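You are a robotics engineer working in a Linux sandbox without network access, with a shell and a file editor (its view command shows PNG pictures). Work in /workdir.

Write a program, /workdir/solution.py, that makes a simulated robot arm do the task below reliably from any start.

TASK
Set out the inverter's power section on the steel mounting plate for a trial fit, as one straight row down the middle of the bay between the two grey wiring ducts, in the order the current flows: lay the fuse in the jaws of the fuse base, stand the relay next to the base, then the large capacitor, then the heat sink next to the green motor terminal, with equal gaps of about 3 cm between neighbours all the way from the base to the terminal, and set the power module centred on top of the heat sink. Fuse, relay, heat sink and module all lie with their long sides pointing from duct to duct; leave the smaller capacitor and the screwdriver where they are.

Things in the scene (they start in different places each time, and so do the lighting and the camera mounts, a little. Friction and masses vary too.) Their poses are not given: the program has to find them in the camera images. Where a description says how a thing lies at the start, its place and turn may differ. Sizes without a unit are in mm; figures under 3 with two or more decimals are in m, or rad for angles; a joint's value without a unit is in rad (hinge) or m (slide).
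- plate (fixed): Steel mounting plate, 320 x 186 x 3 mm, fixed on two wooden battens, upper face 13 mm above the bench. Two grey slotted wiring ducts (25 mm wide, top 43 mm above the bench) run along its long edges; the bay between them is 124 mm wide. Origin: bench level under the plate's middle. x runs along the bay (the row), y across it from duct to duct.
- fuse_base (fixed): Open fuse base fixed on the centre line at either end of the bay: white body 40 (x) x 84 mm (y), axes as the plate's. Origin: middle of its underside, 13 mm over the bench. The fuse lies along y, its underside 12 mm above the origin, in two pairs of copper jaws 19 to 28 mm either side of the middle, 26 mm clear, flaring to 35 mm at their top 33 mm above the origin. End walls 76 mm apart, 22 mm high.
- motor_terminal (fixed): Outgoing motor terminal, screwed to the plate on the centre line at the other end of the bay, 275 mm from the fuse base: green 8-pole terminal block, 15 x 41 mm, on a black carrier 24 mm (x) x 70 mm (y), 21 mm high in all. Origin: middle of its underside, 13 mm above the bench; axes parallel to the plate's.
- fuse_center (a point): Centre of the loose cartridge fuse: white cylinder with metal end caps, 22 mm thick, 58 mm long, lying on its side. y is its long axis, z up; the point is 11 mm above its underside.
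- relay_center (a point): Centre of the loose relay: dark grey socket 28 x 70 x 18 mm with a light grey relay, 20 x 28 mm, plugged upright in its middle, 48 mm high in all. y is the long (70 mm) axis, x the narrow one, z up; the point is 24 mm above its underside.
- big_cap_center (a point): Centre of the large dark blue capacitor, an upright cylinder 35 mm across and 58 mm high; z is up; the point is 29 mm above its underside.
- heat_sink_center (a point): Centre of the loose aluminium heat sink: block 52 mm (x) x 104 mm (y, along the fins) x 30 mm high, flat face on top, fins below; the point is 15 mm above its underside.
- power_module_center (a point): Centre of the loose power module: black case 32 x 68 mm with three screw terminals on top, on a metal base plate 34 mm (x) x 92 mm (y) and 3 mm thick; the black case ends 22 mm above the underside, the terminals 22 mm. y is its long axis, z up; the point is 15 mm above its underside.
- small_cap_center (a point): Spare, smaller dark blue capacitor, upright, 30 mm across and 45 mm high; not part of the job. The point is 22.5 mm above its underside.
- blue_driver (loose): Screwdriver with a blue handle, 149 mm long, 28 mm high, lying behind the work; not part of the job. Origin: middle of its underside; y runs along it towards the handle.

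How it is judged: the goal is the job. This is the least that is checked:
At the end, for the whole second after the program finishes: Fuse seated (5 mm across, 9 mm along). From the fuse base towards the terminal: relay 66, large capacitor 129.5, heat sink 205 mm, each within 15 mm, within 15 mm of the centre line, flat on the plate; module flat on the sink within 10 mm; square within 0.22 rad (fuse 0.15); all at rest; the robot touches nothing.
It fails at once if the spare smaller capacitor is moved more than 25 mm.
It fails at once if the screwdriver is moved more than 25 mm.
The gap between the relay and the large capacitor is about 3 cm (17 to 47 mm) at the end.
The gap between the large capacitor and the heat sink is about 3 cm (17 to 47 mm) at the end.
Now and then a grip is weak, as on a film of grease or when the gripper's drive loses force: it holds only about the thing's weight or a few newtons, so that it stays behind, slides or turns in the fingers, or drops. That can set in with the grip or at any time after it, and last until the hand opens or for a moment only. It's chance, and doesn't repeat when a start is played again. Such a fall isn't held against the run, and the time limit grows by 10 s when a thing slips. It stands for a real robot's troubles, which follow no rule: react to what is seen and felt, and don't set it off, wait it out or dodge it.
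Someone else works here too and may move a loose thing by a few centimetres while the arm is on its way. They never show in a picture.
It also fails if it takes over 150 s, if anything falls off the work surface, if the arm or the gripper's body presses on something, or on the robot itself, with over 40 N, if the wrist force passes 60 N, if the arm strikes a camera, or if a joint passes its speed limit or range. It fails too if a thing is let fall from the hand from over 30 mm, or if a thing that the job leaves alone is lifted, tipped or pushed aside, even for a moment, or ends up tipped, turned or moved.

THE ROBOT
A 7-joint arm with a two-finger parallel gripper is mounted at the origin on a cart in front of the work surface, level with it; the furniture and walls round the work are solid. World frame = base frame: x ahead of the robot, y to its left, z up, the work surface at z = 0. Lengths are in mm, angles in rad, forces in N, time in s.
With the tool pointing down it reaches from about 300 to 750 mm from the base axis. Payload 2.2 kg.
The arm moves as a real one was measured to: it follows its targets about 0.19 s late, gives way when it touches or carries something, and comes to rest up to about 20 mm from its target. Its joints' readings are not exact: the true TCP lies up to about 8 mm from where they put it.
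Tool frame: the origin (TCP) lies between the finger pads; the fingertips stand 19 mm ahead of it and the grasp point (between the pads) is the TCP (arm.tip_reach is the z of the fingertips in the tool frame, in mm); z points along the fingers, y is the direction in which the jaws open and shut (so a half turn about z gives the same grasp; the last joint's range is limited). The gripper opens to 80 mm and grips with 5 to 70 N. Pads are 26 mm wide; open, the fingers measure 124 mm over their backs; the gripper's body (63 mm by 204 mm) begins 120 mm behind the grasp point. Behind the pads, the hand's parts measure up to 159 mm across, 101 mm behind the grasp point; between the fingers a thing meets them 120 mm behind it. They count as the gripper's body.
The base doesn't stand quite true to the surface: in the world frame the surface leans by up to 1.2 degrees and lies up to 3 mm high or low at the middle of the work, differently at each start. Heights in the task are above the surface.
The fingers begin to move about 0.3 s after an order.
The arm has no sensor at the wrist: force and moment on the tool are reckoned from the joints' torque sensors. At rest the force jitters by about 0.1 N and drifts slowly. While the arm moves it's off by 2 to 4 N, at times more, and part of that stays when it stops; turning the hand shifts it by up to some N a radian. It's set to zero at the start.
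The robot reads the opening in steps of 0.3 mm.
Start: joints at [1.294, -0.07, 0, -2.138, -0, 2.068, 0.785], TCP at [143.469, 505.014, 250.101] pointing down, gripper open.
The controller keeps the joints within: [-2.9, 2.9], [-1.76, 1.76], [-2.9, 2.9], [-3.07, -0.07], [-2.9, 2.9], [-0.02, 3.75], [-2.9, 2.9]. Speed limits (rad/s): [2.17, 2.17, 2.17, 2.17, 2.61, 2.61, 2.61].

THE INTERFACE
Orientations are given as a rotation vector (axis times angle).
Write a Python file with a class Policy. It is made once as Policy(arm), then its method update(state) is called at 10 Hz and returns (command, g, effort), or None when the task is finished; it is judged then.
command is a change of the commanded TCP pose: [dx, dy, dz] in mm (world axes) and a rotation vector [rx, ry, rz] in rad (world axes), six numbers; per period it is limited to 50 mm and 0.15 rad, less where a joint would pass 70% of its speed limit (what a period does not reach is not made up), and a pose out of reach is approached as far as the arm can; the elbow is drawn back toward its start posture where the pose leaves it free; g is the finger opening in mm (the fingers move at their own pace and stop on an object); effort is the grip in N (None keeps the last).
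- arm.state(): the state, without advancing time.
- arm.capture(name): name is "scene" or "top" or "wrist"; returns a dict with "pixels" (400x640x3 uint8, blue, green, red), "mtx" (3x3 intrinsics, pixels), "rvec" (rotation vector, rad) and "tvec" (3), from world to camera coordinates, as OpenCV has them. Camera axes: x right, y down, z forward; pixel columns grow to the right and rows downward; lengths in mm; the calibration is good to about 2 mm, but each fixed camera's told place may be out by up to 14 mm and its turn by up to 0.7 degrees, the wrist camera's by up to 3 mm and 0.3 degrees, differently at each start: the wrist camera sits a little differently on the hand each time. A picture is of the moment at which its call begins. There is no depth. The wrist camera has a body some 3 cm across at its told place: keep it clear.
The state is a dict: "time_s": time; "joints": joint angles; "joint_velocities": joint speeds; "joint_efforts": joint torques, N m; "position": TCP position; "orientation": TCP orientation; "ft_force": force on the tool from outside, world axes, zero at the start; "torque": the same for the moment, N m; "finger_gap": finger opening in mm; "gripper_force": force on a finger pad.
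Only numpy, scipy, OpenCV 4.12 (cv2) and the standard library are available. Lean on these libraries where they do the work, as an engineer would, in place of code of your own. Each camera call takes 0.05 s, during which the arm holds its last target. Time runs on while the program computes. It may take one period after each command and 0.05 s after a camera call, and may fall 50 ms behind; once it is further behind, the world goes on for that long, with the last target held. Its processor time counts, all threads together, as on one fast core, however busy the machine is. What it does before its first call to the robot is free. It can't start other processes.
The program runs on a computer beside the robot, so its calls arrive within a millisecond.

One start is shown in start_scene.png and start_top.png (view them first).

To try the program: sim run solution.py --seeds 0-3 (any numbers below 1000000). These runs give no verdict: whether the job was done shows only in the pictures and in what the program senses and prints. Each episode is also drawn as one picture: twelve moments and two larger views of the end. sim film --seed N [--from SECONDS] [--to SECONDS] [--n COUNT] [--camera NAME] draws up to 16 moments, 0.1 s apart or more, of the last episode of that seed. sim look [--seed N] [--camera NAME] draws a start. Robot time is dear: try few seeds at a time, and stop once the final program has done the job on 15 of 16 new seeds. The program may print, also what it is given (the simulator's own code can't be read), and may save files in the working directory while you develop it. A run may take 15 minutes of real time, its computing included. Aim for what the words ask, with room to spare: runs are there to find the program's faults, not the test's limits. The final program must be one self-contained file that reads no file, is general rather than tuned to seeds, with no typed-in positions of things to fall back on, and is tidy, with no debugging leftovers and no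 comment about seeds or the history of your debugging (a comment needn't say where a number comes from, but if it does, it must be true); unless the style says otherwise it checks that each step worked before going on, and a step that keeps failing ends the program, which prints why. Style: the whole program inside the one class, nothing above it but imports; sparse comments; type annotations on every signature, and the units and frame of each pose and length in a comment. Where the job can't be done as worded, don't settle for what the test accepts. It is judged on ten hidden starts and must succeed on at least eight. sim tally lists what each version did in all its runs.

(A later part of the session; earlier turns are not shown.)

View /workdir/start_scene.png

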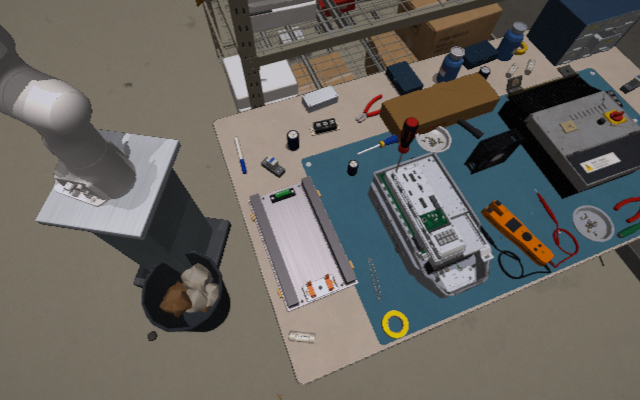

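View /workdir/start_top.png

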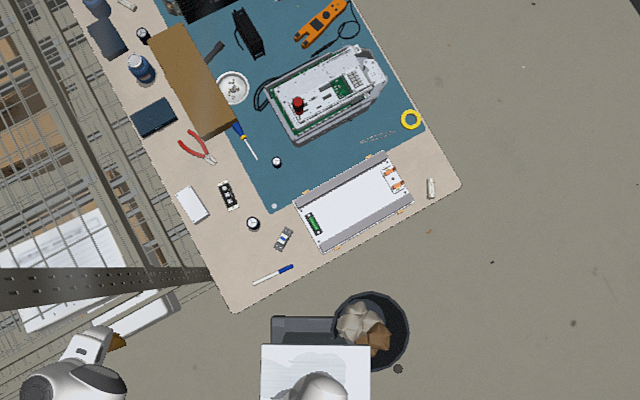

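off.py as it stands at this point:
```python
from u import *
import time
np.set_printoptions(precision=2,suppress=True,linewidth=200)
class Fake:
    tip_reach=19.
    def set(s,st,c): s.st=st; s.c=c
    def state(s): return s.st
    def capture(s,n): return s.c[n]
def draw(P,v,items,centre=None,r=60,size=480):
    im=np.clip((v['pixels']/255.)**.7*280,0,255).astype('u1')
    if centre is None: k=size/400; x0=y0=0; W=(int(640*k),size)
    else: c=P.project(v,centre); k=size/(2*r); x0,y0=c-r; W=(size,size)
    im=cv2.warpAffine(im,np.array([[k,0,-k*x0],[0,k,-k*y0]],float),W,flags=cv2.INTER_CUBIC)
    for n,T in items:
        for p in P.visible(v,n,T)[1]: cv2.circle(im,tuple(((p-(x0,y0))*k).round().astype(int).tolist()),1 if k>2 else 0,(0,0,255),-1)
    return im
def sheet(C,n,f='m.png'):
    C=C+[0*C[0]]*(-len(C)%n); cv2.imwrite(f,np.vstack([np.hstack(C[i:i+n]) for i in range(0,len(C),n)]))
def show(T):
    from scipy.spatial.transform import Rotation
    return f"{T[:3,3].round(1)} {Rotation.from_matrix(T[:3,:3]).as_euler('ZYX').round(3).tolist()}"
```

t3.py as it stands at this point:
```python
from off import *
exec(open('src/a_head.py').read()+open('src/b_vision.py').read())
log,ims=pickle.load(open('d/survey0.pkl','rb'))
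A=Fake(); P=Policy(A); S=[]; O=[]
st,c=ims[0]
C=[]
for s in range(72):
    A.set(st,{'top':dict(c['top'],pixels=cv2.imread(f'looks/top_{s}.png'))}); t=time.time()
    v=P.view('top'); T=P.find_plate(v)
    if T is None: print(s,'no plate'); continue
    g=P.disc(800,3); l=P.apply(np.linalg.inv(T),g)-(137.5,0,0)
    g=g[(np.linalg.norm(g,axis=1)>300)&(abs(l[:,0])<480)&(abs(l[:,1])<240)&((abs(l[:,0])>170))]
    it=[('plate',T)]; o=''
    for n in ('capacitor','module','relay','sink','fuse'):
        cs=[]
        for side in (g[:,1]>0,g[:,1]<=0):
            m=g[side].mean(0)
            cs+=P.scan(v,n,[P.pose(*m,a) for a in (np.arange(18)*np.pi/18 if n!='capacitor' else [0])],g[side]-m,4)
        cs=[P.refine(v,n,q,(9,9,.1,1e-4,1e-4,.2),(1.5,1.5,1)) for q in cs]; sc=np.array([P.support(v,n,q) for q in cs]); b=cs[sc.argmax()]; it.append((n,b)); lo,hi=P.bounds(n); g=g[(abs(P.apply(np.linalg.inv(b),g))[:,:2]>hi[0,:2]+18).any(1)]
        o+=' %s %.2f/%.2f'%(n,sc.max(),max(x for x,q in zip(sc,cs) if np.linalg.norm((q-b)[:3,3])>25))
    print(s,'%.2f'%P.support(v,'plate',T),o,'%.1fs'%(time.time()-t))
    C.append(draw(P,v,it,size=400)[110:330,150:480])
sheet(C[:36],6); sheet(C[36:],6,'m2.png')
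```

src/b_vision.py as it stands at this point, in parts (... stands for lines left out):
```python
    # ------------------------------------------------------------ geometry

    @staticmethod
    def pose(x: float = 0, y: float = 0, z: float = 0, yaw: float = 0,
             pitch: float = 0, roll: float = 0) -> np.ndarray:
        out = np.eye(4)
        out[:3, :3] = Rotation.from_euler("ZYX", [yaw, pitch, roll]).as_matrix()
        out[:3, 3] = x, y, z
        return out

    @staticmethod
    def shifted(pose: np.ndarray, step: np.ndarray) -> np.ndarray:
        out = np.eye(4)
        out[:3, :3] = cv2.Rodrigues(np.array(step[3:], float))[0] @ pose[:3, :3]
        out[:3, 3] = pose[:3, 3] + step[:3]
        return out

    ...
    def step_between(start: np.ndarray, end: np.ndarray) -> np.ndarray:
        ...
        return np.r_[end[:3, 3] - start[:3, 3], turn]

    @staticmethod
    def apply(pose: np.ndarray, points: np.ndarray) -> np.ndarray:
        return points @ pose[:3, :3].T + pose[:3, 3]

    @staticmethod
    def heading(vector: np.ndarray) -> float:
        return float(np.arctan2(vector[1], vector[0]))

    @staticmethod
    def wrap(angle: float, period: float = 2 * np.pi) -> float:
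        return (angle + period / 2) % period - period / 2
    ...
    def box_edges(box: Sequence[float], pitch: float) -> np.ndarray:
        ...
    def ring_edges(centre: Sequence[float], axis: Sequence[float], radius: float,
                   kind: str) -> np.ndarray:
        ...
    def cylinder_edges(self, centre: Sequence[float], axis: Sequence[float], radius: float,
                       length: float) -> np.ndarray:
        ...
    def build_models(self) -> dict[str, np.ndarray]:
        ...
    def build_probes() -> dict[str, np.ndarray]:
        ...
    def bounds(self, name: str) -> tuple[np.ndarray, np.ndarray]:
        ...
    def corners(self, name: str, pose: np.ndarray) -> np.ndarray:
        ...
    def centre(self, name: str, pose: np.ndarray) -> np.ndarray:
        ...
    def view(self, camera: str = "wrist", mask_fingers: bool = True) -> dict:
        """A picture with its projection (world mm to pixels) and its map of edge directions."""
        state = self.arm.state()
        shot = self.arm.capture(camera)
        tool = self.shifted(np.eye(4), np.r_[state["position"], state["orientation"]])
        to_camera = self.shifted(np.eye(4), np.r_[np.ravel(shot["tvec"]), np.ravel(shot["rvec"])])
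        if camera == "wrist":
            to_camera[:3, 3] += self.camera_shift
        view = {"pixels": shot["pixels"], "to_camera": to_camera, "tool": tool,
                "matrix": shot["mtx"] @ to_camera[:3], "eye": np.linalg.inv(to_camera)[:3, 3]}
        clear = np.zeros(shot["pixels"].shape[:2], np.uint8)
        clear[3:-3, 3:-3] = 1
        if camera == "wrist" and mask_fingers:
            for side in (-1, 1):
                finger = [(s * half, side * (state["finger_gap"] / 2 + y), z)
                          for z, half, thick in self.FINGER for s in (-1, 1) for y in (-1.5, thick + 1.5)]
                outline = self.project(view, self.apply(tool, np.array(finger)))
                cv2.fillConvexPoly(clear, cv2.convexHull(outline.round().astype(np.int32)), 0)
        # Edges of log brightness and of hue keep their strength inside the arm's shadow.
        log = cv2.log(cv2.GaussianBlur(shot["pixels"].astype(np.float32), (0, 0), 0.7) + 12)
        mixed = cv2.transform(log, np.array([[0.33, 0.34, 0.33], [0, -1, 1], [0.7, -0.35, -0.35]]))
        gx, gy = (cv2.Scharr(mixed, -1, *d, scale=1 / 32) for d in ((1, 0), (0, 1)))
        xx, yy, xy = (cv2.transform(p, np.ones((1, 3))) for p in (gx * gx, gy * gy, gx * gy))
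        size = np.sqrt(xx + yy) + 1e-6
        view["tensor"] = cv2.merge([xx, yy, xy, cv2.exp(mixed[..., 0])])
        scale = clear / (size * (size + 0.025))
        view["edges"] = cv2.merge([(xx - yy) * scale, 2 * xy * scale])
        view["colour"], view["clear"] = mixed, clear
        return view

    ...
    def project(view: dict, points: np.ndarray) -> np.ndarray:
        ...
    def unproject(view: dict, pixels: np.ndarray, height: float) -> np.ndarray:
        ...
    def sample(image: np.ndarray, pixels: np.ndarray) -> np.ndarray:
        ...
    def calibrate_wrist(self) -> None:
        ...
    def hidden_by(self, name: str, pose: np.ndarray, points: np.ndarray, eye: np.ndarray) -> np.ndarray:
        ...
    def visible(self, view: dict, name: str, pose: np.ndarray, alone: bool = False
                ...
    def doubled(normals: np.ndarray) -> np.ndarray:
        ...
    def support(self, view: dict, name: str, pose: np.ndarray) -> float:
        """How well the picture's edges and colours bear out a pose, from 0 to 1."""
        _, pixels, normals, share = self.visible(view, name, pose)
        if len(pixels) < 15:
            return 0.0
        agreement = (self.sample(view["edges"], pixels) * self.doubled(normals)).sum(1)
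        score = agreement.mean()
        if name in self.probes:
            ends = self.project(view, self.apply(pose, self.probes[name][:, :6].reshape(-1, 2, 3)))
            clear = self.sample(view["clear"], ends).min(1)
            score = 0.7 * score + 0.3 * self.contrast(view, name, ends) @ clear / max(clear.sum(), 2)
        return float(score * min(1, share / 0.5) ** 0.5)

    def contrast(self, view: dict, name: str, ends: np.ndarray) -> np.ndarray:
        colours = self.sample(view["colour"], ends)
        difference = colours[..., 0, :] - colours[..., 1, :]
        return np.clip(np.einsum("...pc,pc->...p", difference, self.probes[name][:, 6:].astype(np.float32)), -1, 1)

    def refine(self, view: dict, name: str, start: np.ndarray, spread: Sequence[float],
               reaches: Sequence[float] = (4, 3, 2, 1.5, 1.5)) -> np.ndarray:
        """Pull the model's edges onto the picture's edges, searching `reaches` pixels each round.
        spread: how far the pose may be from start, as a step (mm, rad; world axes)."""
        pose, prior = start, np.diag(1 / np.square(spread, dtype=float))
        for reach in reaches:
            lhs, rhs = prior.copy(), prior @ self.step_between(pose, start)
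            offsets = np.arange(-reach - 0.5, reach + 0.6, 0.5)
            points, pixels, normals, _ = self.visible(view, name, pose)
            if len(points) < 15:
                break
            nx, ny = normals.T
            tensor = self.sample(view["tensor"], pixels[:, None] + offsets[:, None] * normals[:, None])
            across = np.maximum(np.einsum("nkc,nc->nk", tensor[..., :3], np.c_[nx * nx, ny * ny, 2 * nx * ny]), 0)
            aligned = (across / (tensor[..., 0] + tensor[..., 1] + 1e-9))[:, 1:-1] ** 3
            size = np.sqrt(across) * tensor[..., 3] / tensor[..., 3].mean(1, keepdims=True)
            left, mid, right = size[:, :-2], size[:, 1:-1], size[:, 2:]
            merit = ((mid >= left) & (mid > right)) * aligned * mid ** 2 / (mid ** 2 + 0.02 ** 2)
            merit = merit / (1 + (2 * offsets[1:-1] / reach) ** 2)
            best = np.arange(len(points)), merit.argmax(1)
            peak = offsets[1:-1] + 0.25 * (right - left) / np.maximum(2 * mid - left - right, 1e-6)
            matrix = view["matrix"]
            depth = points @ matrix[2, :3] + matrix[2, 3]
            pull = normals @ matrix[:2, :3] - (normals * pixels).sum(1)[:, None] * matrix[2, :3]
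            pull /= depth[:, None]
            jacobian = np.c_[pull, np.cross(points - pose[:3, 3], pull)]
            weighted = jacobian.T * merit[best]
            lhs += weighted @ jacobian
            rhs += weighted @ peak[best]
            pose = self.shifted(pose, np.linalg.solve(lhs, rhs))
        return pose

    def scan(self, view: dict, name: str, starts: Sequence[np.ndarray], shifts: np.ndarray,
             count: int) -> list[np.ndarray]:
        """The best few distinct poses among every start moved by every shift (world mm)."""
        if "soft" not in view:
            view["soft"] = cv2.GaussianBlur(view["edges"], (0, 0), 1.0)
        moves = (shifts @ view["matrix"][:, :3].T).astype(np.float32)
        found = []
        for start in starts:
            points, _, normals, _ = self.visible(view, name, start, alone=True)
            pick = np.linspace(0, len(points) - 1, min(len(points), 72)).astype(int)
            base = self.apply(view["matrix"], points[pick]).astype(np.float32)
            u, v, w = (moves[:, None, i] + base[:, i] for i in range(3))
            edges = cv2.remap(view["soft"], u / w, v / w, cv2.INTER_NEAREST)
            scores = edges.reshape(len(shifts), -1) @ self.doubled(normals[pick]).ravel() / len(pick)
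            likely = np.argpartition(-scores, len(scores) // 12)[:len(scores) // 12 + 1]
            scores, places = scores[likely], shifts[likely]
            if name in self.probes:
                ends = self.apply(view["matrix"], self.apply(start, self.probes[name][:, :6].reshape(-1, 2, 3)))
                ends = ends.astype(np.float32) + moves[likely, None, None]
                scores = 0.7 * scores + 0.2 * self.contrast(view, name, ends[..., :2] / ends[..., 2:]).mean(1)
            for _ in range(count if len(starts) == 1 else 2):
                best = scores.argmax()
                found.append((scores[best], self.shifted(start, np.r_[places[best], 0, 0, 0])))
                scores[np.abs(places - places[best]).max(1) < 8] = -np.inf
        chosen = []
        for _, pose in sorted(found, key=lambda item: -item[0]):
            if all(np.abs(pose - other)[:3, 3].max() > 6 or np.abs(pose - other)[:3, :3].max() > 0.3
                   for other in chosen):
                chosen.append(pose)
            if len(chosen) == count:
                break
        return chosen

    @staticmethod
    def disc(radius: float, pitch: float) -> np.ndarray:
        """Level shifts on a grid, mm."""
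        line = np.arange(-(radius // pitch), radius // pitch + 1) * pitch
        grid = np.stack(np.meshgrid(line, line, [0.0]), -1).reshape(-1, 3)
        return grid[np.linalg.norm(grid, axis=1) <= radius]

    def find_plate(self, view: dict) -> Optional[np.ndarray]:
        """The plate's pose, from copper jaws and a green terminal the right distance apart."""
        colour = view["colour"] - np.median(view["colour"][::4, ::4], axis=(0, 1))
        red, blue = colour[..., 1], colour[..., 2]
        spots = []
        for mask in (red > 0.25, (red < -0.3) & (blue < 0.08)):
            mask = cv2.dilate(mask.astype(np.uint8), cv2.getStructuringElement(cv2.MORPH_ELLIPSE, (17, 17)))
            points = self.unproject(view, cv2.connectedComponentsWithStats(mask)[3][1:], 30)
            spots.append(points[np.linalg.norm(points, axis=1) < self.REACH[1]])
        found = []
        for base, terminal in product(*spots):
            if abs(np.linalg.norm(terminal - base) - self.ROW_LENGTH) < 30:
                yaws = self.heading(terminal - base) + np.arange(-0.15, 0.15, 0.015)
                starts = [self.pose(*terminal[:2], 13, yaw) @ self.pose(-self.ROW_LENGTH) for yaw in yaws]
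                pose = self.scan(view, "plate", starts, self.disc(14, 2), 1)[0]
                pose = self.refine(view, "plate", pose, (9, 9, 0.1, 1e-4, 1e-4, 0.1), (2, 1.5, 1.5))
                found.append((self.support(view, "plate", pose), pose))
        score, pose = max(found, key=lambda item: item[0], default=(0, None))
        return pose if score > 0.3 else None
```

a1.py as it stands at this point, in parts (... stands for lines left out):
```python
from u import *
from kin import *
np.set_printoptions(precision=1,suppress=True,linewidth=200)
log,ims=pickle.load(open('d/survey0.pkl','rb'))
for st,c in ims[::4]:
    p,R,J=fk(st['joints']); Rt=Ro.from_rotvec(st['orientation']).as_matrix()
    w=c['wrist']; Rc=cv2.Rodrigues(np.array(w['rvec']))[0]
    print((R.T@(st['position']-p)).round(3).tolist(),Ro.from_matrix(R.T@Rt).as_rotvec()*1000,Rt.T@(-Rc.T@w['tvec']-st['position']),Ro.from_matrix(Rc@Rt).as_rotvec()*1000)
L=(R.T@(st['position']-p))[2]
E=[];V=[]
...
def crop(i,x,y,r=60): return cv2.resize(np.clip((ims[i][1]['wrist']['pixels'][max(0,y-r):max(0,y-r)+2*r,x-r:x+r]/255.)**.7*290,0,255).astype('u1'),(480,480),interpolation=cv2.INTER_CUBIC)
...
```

```bash
cd /workdir; cat > src/a_head.py <<'E'
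from itertools import permutations, product
from typing import Any, Generator, Optional, Sequence

import cv2
import numpy as np
from scipy.linalg import null_space
from scipy.spatial.transform import Rotation


class Policy:
    """Sets out the inverter's power section in one row on the mounting plate.

    Lengths are in mm, angles in rad, forces in N. A pose is a 4x4 matrix into the world frame
    unless noted; a step is a world shift and a world rotation vector. A part's own frame has its
    origin in the middle of its underside, y along it and z up. The plate's frame has its origin
    under the middle of the fuse base, on the plate's face, with x towards the motor terminal.
    """

    # Solid boxes: centre x, centre y, size x, size y, bottom, top; mm, each thing's own frame.
    BOXES = {
        "fuse": [(0, 0, 22, 58, 0, 22)],
        "relay": [(0, 0, 28, 70, 0, 18), (0, 0, 20, 28, 18, 48)],
        "sink": [(0, 0, 52, 104, 0, 30)],
        "capacitor": [(0, 0, 35, 35, 0, 58)],
        "module": [(0, 0, 34, 92, 0, 3), (0, 0, 32, 68, 3, 22)],
        "spare": [(0, 0, 30, 30, 0, 45)],
        "plate": [(137.5, 0, 320, 186, -3, 0), (137.5, -74.5, 310, 25, 0, 30), (137.5, 74.5, 310, 25, 0, 30),
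                  (0, 0, 40, 84, 0, 8), (0, -39.5, 30, 3, 8, 22), (0, 39.5, 30, 3, 8, 22),
                  *((x, y, 4, 9, 12, 33) for x in (-16, 16) for y in (-23.5, 23.5)),
                  (275, 0, 24, 70, 0, 6), (275, 0, 15, 41, 6, 21)],
    }
    # Where each part goes: x and z in mm, plate frame. The sink is laid before the taller
    # capacitor, which would leave no room for the fingers beside it.
    ROW = {"fuse": (0, 12), "relay": (66, 0), "sink": (205, 0), "module": (205, 30), "capacitor": (129.5, 0)}
    ROW_LENGTH = 275  # mm, fuse base to terminal
    PLATE_HEIGHT = 13  # mm above the bench
    # Height of the fingertips in a grasp: mm above the part's underside.
    GRIP_HEIGHT = {"fuse": 3, "relay": 23, "sink": 7, "module": 6, "capacitor": 29}
    GRIP_FORCE = 50  # N
    OPEN = 80  # mm between the fingers
    TIP = 19  # mm, z of the fingertips in the tool frame
    # A finger's sections: z, half width in x, thickness in y; mm, tool frame.
    FINGER = [(19, 13, 3), (0, 14, 13), (-24, 14, 23), (-68, 16, 35), (-101, 17, 40)]
    FINGER_OUTLINE = [(-13, 40, -25), (-13, 40, 19), (13, 40, 19)]  # an open pad's edge; mm, tool frame
    REACH = (300, 790)  # mm from the base axis: where things are looked for
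    HOVER = 120  # mm, TCP above the bench when the empty hand travels
    SURE = 0.45  # support above which a pose counts as seen
    # The arm's give: springs at the TCP (N/m, N m/rad), springs (N m/rad) and friction (N m) at the joints.
    TOOL_SPRING = np.diag([400, 400, 400, 15, 15, 15])
    JOINT_SPRING = np.diag([40, 30, 50, 25, 35, 25, 10])
    FRICTION = np.array([1.1, 1.15, 1.3, 0.95, 0.93, 1.05, 0.5])
    # Modified Denavit-Hartenberg links: a (mm), d (mm), sine of the twist. The last ends at the TCP.
    LINKS = [(0, 333, 0), (0, 0, -1), (0, 316, 1), (82.5, 0, 1), (-82.5, 384, -1), (0, 0, 1), (88, 293.3, 1)]
    LIMITS = np.array([[-2.9, -1.76, -2.9, -3.07, -2.9, -0.02, -2.9], [2.9, 1.76, 2.9, -0.07, 2.9, 3.75, 2.9]])
    PER_SI = np.array([1000, 1000, 1000, 1, 1, 1])  # a step in mm and rad over one in m and rad

    def __init__(self, arm: Any) -> None:
        self.models = self.build_models()
        self.probes = self.build_probes()
        self.arm = arm
        self.state = arm.state()
        self.camera_shift = np.zeros(3)  # mm, wrist camera frame
        self.things: dict[str, np.ndarray] = {}  # last seen poses
        self.vacated: list[np.ndarray] = []  # world points, mm, where parts lay at first
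        self.placed: set[str] = set()
        self.held_gap: Optional[float] = None  # mm between the fingers while they carry a part
        self.opening = float(self.OPEN)
        self.commanded = self.tool()
        self.trail = [self.tool()] * 5  # the latest wanted TCP poses
        self.bias = np.zeros(6)  # step that makes up for the arm's sag
        self.job = self.run()

    def update(self, state: dict) -> Optional[tuple[np.ndarray, float, float]]:
        self.state = state
        step = next(self.job, None)
        return None if step is None else (step, self.opening, self.GRIP_FORCE)

    # ------------------------------------------------------------ the job

    def run(self) -> Generator:
        self.calibrate_wrist()
        try:
            self.overview()
            yield from self.swing_in()
        except RuntimeError as trouble:
            print(f"Stopped: {trouble}.")
            return
        tries = dict.fromkeys(self.ROW, 0)
        while len(self.placed) < len(self.ROW):
            name = self.next_part()
            tries[name] += 1
            if tries[name] > 5:
                print(f"Stopped: the {name} is not in place after five tries.")
                return
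            try:
                yield from self.transfer(name)
            except RuntimeError as trouble:
                print(f"{self.state['time_s']:.0f} s, {name}: {trouble}.")
                yield from self.let_go()
            if len(self.placed) == len(self.ROW):
                yield from self.inspect_row()
        print("Done: all five parts are seen in place.")

    def overview(self) -> None:
        """Rough poses from the top camera. The fuse is too faint in it and is left to the wrist camera."""
        view = self.view("top")
        self.things["plate"] = self.find_plate(view)
        middle = self.apply(self.things["plate"], np.array([self.ROW_LENGTH / 2, 0, -self.PLATE_HEIGHT]))
        options = [pose for _, pose in self.candidates(view, "capacitor", [self.pose(*middle)], 520)]
        fits = [{name: self.best_fit(view, name, [pose], 6) for name in ("capacitor", "spare")} for pose in options]
        pairs = [(a["capacitor"], b["spare"]) for a, b in permutations(fits, 2)
                 if self.distance(a["capacitor"][1], b["spare"][1]) > 30]
        large, small = max(pairs, key=lambda pair: pair[0][0] + pair[1][0])
        self.things.update(capacitor=large[1], spare=small[1])
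        for name in ("module", "relay", "sink"):
            score, pose = self.best_fit(view, name, self.turns(self.pose(*middle), np.pi), 520)
            if score > 0.5:
                self.things[name] = pose
        self.vacated = [pose[:3, 3] for name, pose in self.things.items() if name in self.ROW]

    def swing_in(self) -> Generator:
        """Swing to the bench close to the base, clear of the shelving, and take a first close look."""
        x, y, z = self.state["position"]
        lookout = self.lookouts()[0]
        start, end = self.heading((x, y)), self.heading(lookout[:3, 3])
        for azimuth in (start - 0.1, end + 0.1):
            radius = self.REACH[0] + 45
            yield from self.move(self.down(radius * np.cos(azimuth), radius * np.sin(azimuth), z, azimuth - 0.1))
        yield from self.move(lookout)
        yield from self.wait(3)
        view = self.view()
        rough = self.things["plate"]
        if not self.track_plate(view, 45, 0.05):
            raise RuntimeError("the plate is not where the top camera saw it")
        for name in self.things.keys() - {"plate"}:
            self.things[name] = self.things["plate"] @ np.linalg.inv(rough) @ self.things[name]
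        for name in sorted(self.things.keys() - {"plate"}):
            self.track(view, name, 15)

    def next_part(self) -> str:
        """The first part still to be laid that the fingers have room to take."""
        todo = [name for name in self.ROW if name not in self.placed and (name != "module" or "sink" in self.placed)]
        return max(todo, key=lambda name: min(self.plan_grasp(name)[0], 5) if name in self.things else 5)

    def goal(self, name: str) -> np.ndarray:
        x, z = self.ROW[name]
        if name == "module":
            return self.things["sink"] @ self.pose(z=z)
        return self.things["plate"] @ self.pose(x, 0, z)

    def transfer(self, name: str) -> Generator:
        if name not in self.things:
            yield from self.search(name, self.lookouts())
        yield from self.look_at(name)
        if self.things[name][2, 2] < 0.7:
            yield from self.stand_up(name)
            return
        held = yield from self.pick(name)
        yield from self.place(name, held)
        view = self.view()
        self.track_plate(view)
        self.check(view, name)

    def look_at(self, name: str) -> Generator:
        """Hover over a part and find it and its neighbours afresh."""
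        grasp = self.plan_grasp(name)[1]
        yield from self.travel(self.above(grasp[:3, 3], self.HOVER, self.heading(grasp[:3, 1]) + np.pi / 2))
        view = self.view()
        if not self.track(view, name, 70):
            yield from self.search(name, [self.above(grasp[:3, 3], 190, self.row_yaw())] + self.lookouts())
            return
        for other in sorted(self.things.keys() - self.placed - {"plate", name}):
            if self.distance(self.things[other], self.things[name]) < 160:
                self.track(view, other, 50)

    def pick(self, name: str) -> Generator:
        """Close in on a part by sight and grip it. Returns its pose in the tool frame."""
        for attempt in range(5):
            _, grasp, opening = self.plan_grasp(name)
            backoff = self.BOXES[name][-1][5] - self.GRIP_HEIGHT[name] + 14
            ready = grasp @ self.pose(z=-backoff)
            miss = self.step_between(self.trail[-1], ready)
            if attempt and np.linalg.norm(miss[:2]) < 4 and np.linalg.norm(miss[3:]) < 0.08:
                break
            if np.linalg.norm(miss[:2]) > 12 or np.linalg.norm(miss[3:]) > 0.25:
                yield from self.travel(self.shifted(ready, np.array([0, 0, self.HOVER - self.height(ready), 0, 0, 0])))
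            self.opening = opening
            yield from self.move(ready, 200, guard=True)
            yield from self.settle(2.0)
            if not self.track(self.view(), name, 60):
                raise RuntimeError("lost from sight under the hand")
        else:
            raise RuntimeError("could not line up the fingers")
        self.opening = opening
        yield from self.move(ready)
        yield from self.settle(1.2)
        return (yield from self.grip(name, grasp, self.BOXES[name][-1][2]))

    def grip(self, name: str, grasp: np.ndarray, width: float) -> Generator:
        """Go in to the grasp and close on `width` mm. Returns the part's pose in the tool frame."""
        yield from self.move(grasp, 70, guard=True)
        yield from self.settle(1.5, 4)
        if self.distance(self.tool(), grasp) > 7:
            raise RuntimeError("the fingers met something on the way in")
        self.opening = 0.0
        yield from self.wait(4)
        for _ in range(10):
            gap = self.state["finger_gap"]
            yield from self.wait(1)
            if gap - self.state["finger_gap"] < 0.4:
                break
        if not width - 4 < self.state["finger_gap"] < width + 10:
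            raise RuntimeError(f"the fingers closed to {self.state['finger_gap']:.0f} mm, not {width} mm")
        self.held_gap = self.state["finger_gap"]
        held = np.linalg.inv(self.tool()) @ self.things.pop(name)
        # The fingers centre and square the part.
        top = held[:3, 2] * (1, 0, 1) / np.hypot(held[0, 2], held[2, 2])
        across = np.array([0.0, -1, 0]) if width == self.BOXES[name][-1][2] else np.cross((0, 1, 0), top)
        held[:3, :3] = np.c_[across, np.cross(top, across), top]
        held[1, 3] = 0
        return held

    def place(self, name: str, held: np.ndarray) -> Generator:
        """Carry a part, whose pose in the tool frame is `held`, to its goal and set it down."""
        target = self.release_pose(name, held)
        yield from self.carry(name, held, target)
        standoff = np.array([0, 0, 28 if name == "fuse" else 16, 0, 0, 0])
        for _ in range(3):
            for _ in range(2):
                view = self.view()
                held = self.track_held(view, name, held)
                self.things[name] = view["tool"] @ held
                self.track_plate(view)
                if name == "module":
                    self.track(view, "sink", 15)
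                del self.things[name]
                target = self.release_pose(name, held)
                yield from self.move(self.shifted(target, standoff), 120, guard=True)
                yield from self.settle(1.2)
            yield from self.move(self.shifted(target, np.array([0, 0, -2, 0, 0, 0])), 50, guard=True)
            yield from self.settle(2.0, 4)
            held = self.track_held(self.view(), name, held)
            if self.state["position"][2] - self.release_pose(name, held)[2, 3] < 6:
                break
            print(f"{self.state['time_s']:.0f} s, {name}: caught on something above its place.")
            yield from self.move(self.shifted(self.trail[-1], standoff))
        self.things[name] = self.tool() @ held
        yield from self.let_go()

    def release_pose(self, name: str, held: np.ndarray) -> np.ndarray:
        """The TCP pose that rests a held part on its goal, leaning to undo a turn in the fingers."""
        turn = np.arctan2(held[0, 2], -held[2, 2])
        lean = np.clip(turn, -0.5, 0.7) if abs(turn) > 0.08 else 0
        tool = self.down(0, 0, 0, self.row_yaw()) @ self.pose(pitch=lean)
        goal = self.goal(name)[:3, 3]
        tool[:3, 3] = np.r_[goal[:2] - (tool @ held)[:2, 3], goal[2] - self.corners(name, tool @ held)[..., 2].min()]
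        return tool

    def carry(self, name: str, held: np.ndarray, target: np.ndarray) -> Generator:
        """Take a part to above the target, no higher than what lies on the way demands."""
        start = self.trail[-1].copy()
        end = target.copy()
        points = np.vstack([self.hand_points(self.held_gap), self.apply(held, self.models[name][::4, :3])])
        for z in max(start[2, 3], end[2, 3]) + np.arange(25, 120, 5):
            start[2, 3] = end[2, 3] = z
            swept = np.vstack([self.apply(self.between(start, end, u), points) for u in np.linspace(0, 1, 20)])
            if self.clearance(swept, name) > 14:
                break
        yield from self.move(start, 160)
        yield from self.move(end, 300)
        yield from self.wait(3)

    def let_go(self) -> Generator:
        """Open a little and draw the hand back to its travelling height."""
        self.held_gap = None
        if self.opening == 0:
            self.opening = min(max(self.state["finger_gap"] + 11, 32), self.OPEN)
            yield from self.wait(6)
        here = self.trail[-1]
        yield from self.move(here @ self.pose(z=max(self.HOVER - self.height(here), 0) / here[2, 2]), 150)
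        self.opening = float(self.OPEN)
        yield from self.wait(7)

    def check(self, view: dict, name: str) -> str:
        """Note whether a part is seen at its goal, and say how far off it is."""
        goal = self.goal(name)
        score, pose = self.best_fit(view, name, self.turns(goal, 0.5), 14, (4, 4, 0.3, 0.002, 0.002, 0.2))
        off = np.linalg.inv(goal) @ pose
        turn = 0.0 if name == "capacitor" else self.wrap(self.heading(off[:3, 0]), np.pi)
        report = f"{name} {off[0, 3]:+.1f} {off[1, 3]:+.1f} mm {turn:+.2f} rad"
        seen = score > 0.3
        if seen:
            self.things[name] = pose
        if seen and abs(off[0, 3]) < (4.5 if name == "fuse" else 7) and abs(off[1, 3]) < 7 and abs(turn) < 0.12:
            self.placed.add(name)
        else:
            self.placed.discard(name)
            print(f"{self.state['time_s']:.0f} s, out of place: {report if seen else name}.")
        return report

    def inspect_row(self) -> Generator:
        spot = self.apply(self.things["plate"], np.array([100, 0, 0]))
        yield from self.travel(self.above(spot, 190, self.row_yaw()) @ self.pose(-45))
        view = self.view()
        self.track_plate(view)
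        print("Off the goal, along and across the row:", ", ".join([self.check(view, name) for name in self.ROW]))

    # ------------------------------------------------------------ recovery

    def search(self, name: str, lookouts: Sequence[np.ndarray]) -> Generator:
        """Look for a part, however it lies, from each TCP pose in turn."""
        self.things.pop(name, None)
        if self.height(self.trail[-1]) < self.HOVER + 10 and len(lookouts) == len(self.lookouts()):
            lookouts = [self.above(self.trail[-1][:3, 3], 190, self.row_yaw()) @ self.pose(-50), *lookouts]
        side = np.pi / 2
        leans = {"fuse": [(0, 0.45)], "capacitor": [(0, side)], "sink": [(0, 0.33), (0.5, 0)]}
        best = (0.0, np.eye(4))
        for lookout in lookouts:
            yield from self.travel(lookout)
            view = self.view()
            self.track_plate(view)
            x, y, _ = self.apply(lookout, np.array([45, 0, 0]))
            floor = lookout[2, 3] - self.height(lookout)
            for pitch, roll in [(0, 0)] + leans.get(name, [(side, 0), (0, 0.4), (0.6, 0)]):
                rest = self.pose(x, y, 0, 0, pitch, roll)
                rest[2, 3] = floor - self.corners(name, rest)[..., 2].min()
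                sweep = 2 * np.pi if pitch or roll else 0 if name == "capacitor" else np.pi
                for level in (0, self.PLATE_HEIGHT):
                    starts = self.turns(self.pose(z=level) @ rest, sweep)
                    tilt = 0.1 if pitch or roll else 0.02
                    found = self.best_fit(view, name, starts, self.height(lookout) + 10, (9, 9, 2, tilt, tilt, 0.2))
                    best = max(best, found, key=lambda item: item[0])
                if best[0] > self.SURE + 0.12:
                    self.things[name] = best[1]
                    return
        if best[0] < self.SURE - 0.05:
            raise RuntimeError("not found anywhere on the bench")
        self.things[name] = best[1]

    def stand_up(self, name: str) -> Generator:
        raise RuntimeError("lies on its side")
        yield

    # ------------------------------------------------------------ planning

    def row_yaw(self) -> float:
        """The hand's yaw when its jaws open along the row and its camera is away from the base."""
        plate = self.things["plate"]
        azimuth = self.heading(plate[:3, 3])
        return azimuth + self.wrap(self.heading(plate[:3, 1]) - azimuth, np.pi)

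    def height(self, pose: np.ndarray) -> float:
        """mm above the bench."""
        return float((np.linalg.inv(self.things["plate"]) @ pose)[2, 3] + self.PLATE_HEIGHT)

    def above(self, point: np.ndarray, height: float, yaw: float) -> np.ndarray:
        pose = self.down(*point, yaw)
        pose[2, 3] += height - self.height(pose)
        return pose

    def lookouts(self) -> list[np.ndarray]:
        """TCP poses that show the bench past each end of the plate, the nearer first, and the plate."""
        spots = self.apply(self.things["plate"], np.array([(self.ROW_LENGTH / 2 + x, 0, 0) for x in (-270, 270, 0)]))
        poses = [self.above(spot * min(1, 600 / np.linalg.norm(spot)), 250, self.row_yaw()) @ self.pose(-45)
                 for spot in spots]
        return sorted(poses[:2], key=lambda pose: self.distance(pose, self.trail[-1])) + poses[2:]

    def hand_points(self, opening: float) -> np.ndarray:
        """Points on the fingers, the gripper's body and the camera: mm, tool frame."""
        depth, _, thickness = np.array(self.FINGER[::-1]).T
        fingers = [(x, side * (opening / 2 + share * max(np.interp(z, depth, thickness), 7)), z)
                   for z in range(self.TIP, -100, -10) for x in (-13, 0, 13) for side in (-1, 1) for share in (0, 1)]
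        body = product((-32, 32), range(-102, 103, 34), (-120, -180))
        camera = product((63, 99), (-20, 16), (-148, -184))
        return np.array([*fingers, *body, *camera], float)

    def gaps(self, name: str, points: np.ndarray) -> np.ndarray:
        """Distance in mm from each world point to a thing, negative inside it."""
        low, high = self.bounds(name)
        out = np.abs(self.apply(np.linalg.inv(self.things[name]), points)[:, None] - (low + high) / 2)
        if name in ("capacitor", "spare"):
            out[..., 0], out[..., 1] = np.hypot(out[..., 0], out[..., 1]), 0
        out -= (high - low) / 2
        return (np.linalg.norm(np.maximum(out, 0), axis=2) + np.minimum(out.max(2), 0)).min(1)

    def clearance(self, points: np.ndarray, ignored: str) -> float:
        low = points[points[:, 2] < max(110, points[:, 2].min() + 1)]
        return min(self.gaps(name, low).min() for name in self.things if name != ignored)

    def plan_grasp(self, name: str) -> tuple[float, np.ndarray, float]:
        """The room round the fingers (mm), the TCP pose and the opening (mm) of the best grasp."""
        pose = self.things[name].copy()
        if name == "fuse":
            axis = pose[:3, 1]
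            pose = self.pose(*self.centre(name, pose), self.heading(axis) - np.pi / 2, 0, np.arcsin(axis[2]))
            pose = self.things[name] = pose @ self.pose(z=-11)
        if not 0.7 < pose[2, 2] < 0.992:
            pose = self.pose(*self.centre(name, pose), self.heading(pose[:3, 1]) - np.pi / 2)
            pose[2, 3] -= self.BOXES[name][-1][5] / 2
        turns = np.array([0, np.pi])
        yaw_now = self.angles(self.trail[-1])[0]
        if name == "capacitor":
            turns = yaw_now - self.heading(pose[:3, 1]) + np.arange(24) * np.pi / 12
        options = []
        for margin in (4, 6, 8, 11):
            opening = self.BOXES[name][-1][2] + 2 * margin
            points = self.hand_points(opening)
            for turn in turns:
                grasp = pose @ self.down(0, 0, self.GRIP_HEIGHT[name] + self.TIP, np.pi / 2 + turn)
                room = min(margin, self.clearance(self.apply(grasp, points), name))
                yaw = self.angles(grasp)[0]
                cost = abs(yaw - yaw_now) + 0.7 * abs(yaw - self.row_yaw())
                cost += 100 * (abs(yaw - self.heading(grasp[:3, 3]) - np.pi / 4) > 2.45)
                options.append((room - 1.5 * cost, room, grasp, opening))
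        return max(options, key=lambda option: option[0])[1:]

    # ------------------------------------------------------------ motion

    def tool(self) -> np.ndarray:
        return self.shifted(np.eye(4), np.r_[self.state["position"], self.state["orientation"]])

    def kinematics(self, joints: np.ndarray) -> tuple[np.ndarray, np.ndarray]:
        """The TCP pose and its Jacobian (m and rad, world axes)."""
        frame, frames = np.eye(4), []
        for (a, d, s), cos, sin in zip(self.LINKS, np.cos(joints), np.sin(joints)):
            c = 1 - abs(s)
            frame = frame @ np.array([[cos, -sin, 0, a], [sin * c, cos * c, -s, -s * d],
                                      [sin * s, cos * s, c, c * d], [0, 0, 0, 1]])
            frames.append(frame)
        axes, origins = np.array(frames)[:, :3, 2], np.array(frames)[:, :3, 3]
        return frame @ self.pose(yaw=-np.pi / 4), np.c_[np.cross(axes, origins[-1] - origins) / 1000, axes].T

    def tick(self, wanted: np.ndarray) -> Generator:
        """Command one period, making up for joint friction and sag."""
        self.trail = self.trail[1:] + [wanted]
        joints = self.state["joints"]
        jacobian = self.kinematics(joints)[1]
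        inverse = np.linalg.pinv(jacobian)
        to_joints = inverse / self.PER_SI
        error = self.step_between(self.tool(), self.trail[-4])
        calm = 1 / (1 + (np.abs(to_joints @ self.step_between(self.trail[0], wanted)).max() / 0.08) ** 2)
        elbow_drift = -0.088 * (np.eye(7) - inverse @ jacobian)[:, 2] * joints[2]
        motion = to_joints @ self.step_between(self.trail[-2], wanted) + elbow_drift
        push = np.clip(0.85 * np.tanh(motion / 0.001) + 0.75 * calm * np.tanh(to_joints @ error / 0.003), -1.2, 1.2)
        bound = np.array([5, 5, 5, 0.02, 0.02, 0.02])
        self.bias = np.clip(self.bias + 0.15 * calm * np.clip(error, -bound, bound), -4 * bound, 4 * bound)
        spring = jacobian.T @ self.TOOL_SPRING @ jacobian + self.JOINT_SPRING
        lead = self.bias + jacobian @ np.linalg.solve(spring, self.FRICTION * push) * self.PER_SI
        step = self.step_between(self.commanded, self.shifted(wanted, lead))
        step /= max(1, np.linalg.norm(step[:3]) / 48, np.linalg.norm(step[3:]) / 0.145,
                    np.abs(to_joints @ step).max() / 0.125)
        self.commanded = self.shifted(self.commanded, step)
        yield step
        if self.held_gap is not None and self.state["finger_gap"] < self.held_gap - 9:
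            raise RuntimeError("slipped out of the fingers")

    def wait(self, periods: int) -> Generator:
        for _ in range(periods):
            yield from self.tick(self.trail[-1])

    def settle(self, tolerance: float, periods: int = 12) -> Generator:
        """Wait until the TCP has stayed within `tolerance` mm of the wanted pose."""
        close = 0
        for _ in range(periods):
            yield from self.wait(1)
            error = self.step_between(self.tool(), self.trail[-1])
            close = close + 1 if np.linalg.norm(error * (1, 1, 0.6, 30, 30, 50)) < tolerance else 0
            if close == 2:
                return

    def angles(self, pose: np.ndarray) -> np.ndarray:
        """The hand's yaw, pitch and roll away from pointing down; the yaw as the last joint can reach it."""
        angles = Rotation.from_matrix(pose[:3, :3] * (1, -1, -1)).as_euler("ZYX")
        middle = self.heading(pose[:3, 3]) + np.pi / 4
        angles[0] = middle + self.wrap(angles[0] - middle)
        return angles

    def between(self, start: np.ndarray, end: np.ndarray, share: float) -> np.ndarray:
        a, b = (np.r_[pose[:3, 3], self.angles(pose) + (0, 0, np.pi)] for pose in (start, end))
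        return self.pose(*(a + share * (b - a)))

    def move(self, end: np.ndarray, speed: float = 380, guard: bool = False) -> Generator:
        """Go straight to a pose at up to `speed` mm/s. A guarded move stops where it meets something."""
        start = self.trail[-1]
        length = self.distance(start, end)
        turn = np.linalg.norm(self.angles(end) - self.angles(start))
        count = int(max(15 * length / speed, 13 * turn, 0.8 * np.sqrt(length))) + 1
        load = self.state["ft_force"][2]
        for u in np.arange(1, count + 1) / count:
            yield from self.tick(self.between(start, end, u * u * (3 - 2 * u)))
            if guard and self.state["ft_force"][2] - load > 14:
                self.trail = [self.tool()] * 5
                return

    def travel(self, end: np.ndarray) -> Generator:
        """Take the empty hand to a pose at or above its travelling height."""
        rise = self.HOVER - self.height(self.trail[-1])
        if rise > 10:
            yield from self.move(self.pose(z=rise) @ self.trail[-1])
        self.opening = float(self.OPEN)
        yield from self.move(end)
        yield from self.wait(3)

    # ------------------------------------------------------------ tracking

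    def turns(self, pose: np.ndarray, sweep: float, pitch: float = np.pi / 20) -> list[np.ndarray]:
        """A pose turned about the vertical through its origin, over `sweep` rad in all."""
        count = round(sweep / 2 / pitch)
        return [self.shifted(pose, np.array([0, 0, 0, 0, 0, i * pitch])) for i in range(-count, count + 1)]

    def candidates(self, view: dict, name: str, starts: Sequence[np.ndarray], radius: float,
                   spread: Sequence[float] = (9, 9, 1, 0.002, 0.002, 0.2)) -> list[tuple[float, np.ndarray]]:
        """Fitted poses with their support, within `radius` mm of the starts and clear of other things."""
        shifts = self.disc(radius, 3 if radius > 100 else 2)
        if radius > 100:
            points = shifts + self.centre(name, starts[0])
            free = np.abs(np.linalg.norm(points, axis=1) - np.mean(self.REACH)) < np.ptp(self.REACH) / 2
            for other in self.things.keys() - {"plate", name}:
                free[free] = self.gaps(other, points[free]) > 5
            shifts = shifts[free]
        poses = self.scan(view, name, starts, shifts, 8 if radius > 100 else 3)
        poses = [self.refine(view, name, pose, spread) for pose in poses]
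        return [(self.support(view, name, pose), pose) for pose in poses]

    def best_fit(self, *query: Any) -> tuple[float, np.ndarray]:
        return max(self.candidates(*query), key=lambda item: item[0])

    def track(self, view: dict, name: str, radius: float) -> bool:
        """Update a part's pose, allowing for its having been moved by up to `radius` mm."""
        last = self.things[name]
        tilt = 0.003 if last[2, 2] > 0.997 else 0.05
        spread = (9, 9, 1.5, tilt, tilt, 0.2)
        sweep = 0 if name in ("capacitor", "spare") and last[2, 2] > 0.99 else np.pi
        score, pose = self.best_fit(view, name, self.turns(last, min(sweep, 0.3)), 12, spread)
        if score < 0.7 and radius > 20:
            moved = self.best_fit(view, name, self.turns(last, sweep), radius, spread)
            if moved[0] > max(score + 0.05, self.SURE):
                score, pose = moved
        if score > self.SURE - 0.08:
            self.things[name] = pose
        return score > self.SURE - 0.08

    def track_plate(self, view: dict, radius: float = 10, sweep: float = 0) -> bool:
        """Update the plate's pose, and with it those of the parts laid on it."""
        last = self.things["plate"]
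        starts = self.turns(last, sweep, 0.008)
        if sweep:
            starts = [self.pose(z=z) @ start for start in starts for z in (-8, 0, 8)]
        pose = self.scan(view, "plate", starts, self.disc(radius, 1.5), 1)[0]
        tilt = 0.01 if sweep else 0.001
        pose = self.refine(view, "plate", pose, (9, 9, 9, tilt, tilt, 0.02), (5, 4, 3, 3, 2, 2, 1.5))
        if self.support(view, "plate", pose) < 0.25:
            return False
        for name in self.placed:
            self.things[name] = pose @ np.linalg.inv(last) @ self.things[name]
        self.things["plate"] = pose
        return True

    def track_held(self, view: dict, name: str, held: np.ndarray) -> np.ndarray:
        """A held part's pose in the tool frame, in case it has slid or turned between the pads."""
        tool = view["tool"]
        axes = tool[:3, :3]
        near = self.refine(view, name, tool @ held, (1, 0.5, 0.3, 0.002, 0.004, 0.004), axes=axes)
        starts = [tool @ self.pose(pitch=turn) @ held for turn in np.arange(-1.2, 1.21, 0.15)]
        slides = self.scan(view, name, starts, self.disc(24, 2)[:, [0, 2, 1]] @ axes.T, 4)
        options = [(self.support(view, name, near) + 0.08, near)]
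        for pose in slides:
            pose = self.refine(view, name, pose, (5, 0.5, 5, 0.002, 0.1, 0.004), axes=axes)
            options.append((self.support(view, name, pose), pose))
        return np.linalg.inv(tool) @ max(options, key=lambda option: option[0])[1]

E
python3 - <<'E'
s=open('src/b_vision.py').read()
s=s.replace('''    @staticmethod
    def shifted''','''    def down(self, x: float, y: float, z: float, yaw: float) -> np.ndarray:
        return self.pose(x, y, z, yaw, 0, np.pi)

    @staticmethod
    def distance(a: np.ndarray, b: np.ndarray) -> float:
        return float(np.linalg.norm(a[:3, 3] - b[:3, 3]))

    @staticmethod
    def shifted''')
s=s.replace('''reaches: Sequence[float] = (4, 3, 2, 1.5, 1.5)) -> np.ndarray:''','''reaches: Sequence[float] = (3, 2, 1.5, 1.5), axes: np.ndarray = np.eye(3)) -> np.ndarray:''')
s=s.replace('''as a step (mm, rad; world axes)."""
        pose, prior = start, np.diag(1 / np.square(spread, dtype=float))''','''in mm along and rad about `axes`."""
        basis = np.kron(np.eye(2), axes)
        pose, prior = start, basis / np.square(spread) @ basis.T''')
s=s.replace('def find_plate(self, view: dict) -> Optional[np.ndarray]','def find_plate(self, view: dict) -> np.ndarray').replace('''        return pose if score > 0.3 else None
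''','''        if score < 0.25:
            raise RuntimeError("the top camera shows no mounting plate")
        return pose
''').replace('def heading(vector: np.ndarray)','def heading(vector: Sequence[float])')
s=s.replace('''        if name in self.probes:
            ends = self.project(''','''        # Pale parts do not stand out against the pale plate.
        if name in self.probes and not (name in ("fuse", "sink") and self.over_plate(pose)):
            ends = self.project(''').replace('''    def contrast(''','''    def over_plate(self, pose: np.ndarray) -> bool:
        x, y, width, length = self.BOXES["plate"][0][:4]
        spot = (np.linalg.inv(self.things["plate"]) @ pose)[:2, 3]
        return bool((np.abs(spot - (x, y)) < (width / 2, length / 2)).all())

    def contrast(''').replace('size + 0.025','size + 0.018')
open('src/b_vision.py','w').write(s)
E
cat > src/dev_tail.py <<'E'

import pickle as _pk, time as _tm
_Base=Policy
def _s(T): return f"{T[:3,3].round(1).tolist()} {Rotation.from_matrix(T[:3,:3]).as_euler('ZYX').round(3).tolist()}"
class _Arm:
    def __init__(s,a): s.a=a; s.ims=[]
    def state(s): s.st=s.a.state(); return s.st
    def capture(s,n):
        c=s.a.capture(n); s.ims.append((s.st,{n:c})); return c
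class Policy(_Base):
    def __init__(s,arm):
        s.L=[]; s.E=[]; s.Q=[]; super().__init__(_Arm(arm))
    def ev(s,*a): s.E.append('%.1f v%d '%(s.state['time_s'],len(s.arm.ims)-1)+' '.join(str(x) for x in a))
    def candidates(s,v,n,st,r,*a):
        o=super().candidates(v,n,st,r,*a); b=max(o,key=lambda i:i[0])
        s.ev('fit',n,int(r),'%.2f'%b[0],_s(b[1]),'d',(b[1]-st[0])[:3,3].round(1).tolist(),'h %.1f'%s.height(b[1])); s.Q.append((len(s.arm.ims)-1,n,r,b,dict(s.things),(st,a))); return o
    def track_plate(s,v,*a):
        o=super().track_plate(v,*a); T=s.things['plate']; s.ev('plate',o,'%.2f'%s.support(v,'plate',T),_s(T)); s.Q.append((len(s.arm.ims)-1,'plate',0,(0,T),dict(s.things),None)); return o
    def track_held(s,v,n,h):
        o=super().track_held(v,n,h); T=v['tool']@o; s.ev('held',n,'%.2f'%s.support(v,n,T),_s(o),'was',_s(h)); s.Q.append((len(s.arm.ims)-1,n,-1,(0,T),dict(s.things),h)); return o
    def grip(s,n,g,w):
        s.ev('GRIP',n,'open',s.opening,'room %.1f'%s.clearance(s.apply(g,s.hand_points(s.opening)),n)); o=yield from super().grip(n,g,w); s.ev('gripped',s.state['finger_gap'],s.state['gripper_force'],s.step_between(g,s.tool()).round(2).tolist(),s.state['ft_force'].round(1)); return o
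    def let_go(s):
        s.ev('LETGO',s.step_between(s.trail[-1],s.tool()).round(2).tolist(),s.state['ft_force'].round(1)); yield from super().let_go()
    def dump(s):
        k='%d'%(abs(s.arm.ims[1][1]['top']['tvec'][0])*1e4)
        _pk.dump((s.L,s.arm.ims,s.Q,s.camera_shift),open(f'/workdir/d/r_{k}.pkl','wb')); open(f'/workdir/d/r_{k}.txt','w').write('\n'.join(s.E)+'\n'); return k
    def update(s,st):
        try: o=super().update(st)
        except Exception:
            import traceback; print(traceback.format_exc()); o=None
        s.L.append((st,s.trail[-1],s.opening,s.held_gap,s.bias))
        if o is None: print('log',s.dump())
        elif len(s.L)%150==0:
            k=s.dump()
            if len(s.L)==150: print('log',k)
        return o
E
cat > mk.sh <<'E'
cd /workdir; cat src/a_head.py src/b_vision.py | sed -e :a -e '/^\n*$/{$d;N;ba' -e '}' > solution.py; cat solution.py src/dev_tail.py > dev.py
E
sh mk.sh
cat > t4.py <<'E'
from off import *
from solution import Policy
log,ims=pickle.load(open('d/survey0.pkl','rb'))
A=Fake(); st,c=ims[0]; A.set(st,c); P=Policy(A); C=[]
for s in range(72):
    A.set(st,{'top':dict(c['top'],pixels=cv2.imread(f'looks/top_{s}.png'))}); t=time.time(); P.things={}
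    P.overview(); t=time.time()-t; v=P.view('top'); print(s,len(P.things),'%.1f'%t,[(n,round(float(P.plan_grasp(n)[0]))) for n in P.ROW if n in P.things and P.plan_grasp(n)[0]<8],end=' | ')
    C.append(draw(P,v,[i for i in P.things.items() if i[0] not in('plate','spare')],size=400)[130:310,165:475])
sheet(C,7)
E
OMP_NUM_THREADS=1 python3 t4.py
```

View /workdir/m.png

```text
Traceback (most recent call last):
  File "/workdir/t4.py", line 7, in <module>
    P.overview(); t=time.time()-t; v=P.view('top'); print(s,len(P.things),'%.1f'%t,[(n,round(float(P.plan_grasp(n)[0]))) for n in P.ROW if n in P.things and P.plan_grasp(n)[0]<8],end=' | ')
    ~~~~~~~~~~^^
  File "/workdir/solution.py", line 109, in overview
    options = [pose for _, pose in self.candidates(view, "capacitor", [self.pose(*middle)], 520)]
                                   ~~~~~~~~~~~~~~~^^^^^^^^^^^^^^^^^^^^^^^^^^^^^^^^^^^^^^^^^^^^^^
  File "/workdir/solution.py", line 521, in candidates
    poses = self.scan(view, name, starts, shifts, 8 if radius > 100 else 3)
  File "/workdir/solution.py", line 886, in scan
    edges = cv2.remap(view["soft"], u / w, v / w, cv2.INTER_NEAREST)
cv2.error: OpenCV(4.12.0) /io/opencv/modules/imgproc/src/imgwarp.cpp:1713: error: (-215:Assertion failed) dst.cols < SHRT_MAX && dst.rows < SHRT_MAX && src.cols < SHRT_MAX && src.rows < SHRT_MAX in function 'remap'
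```

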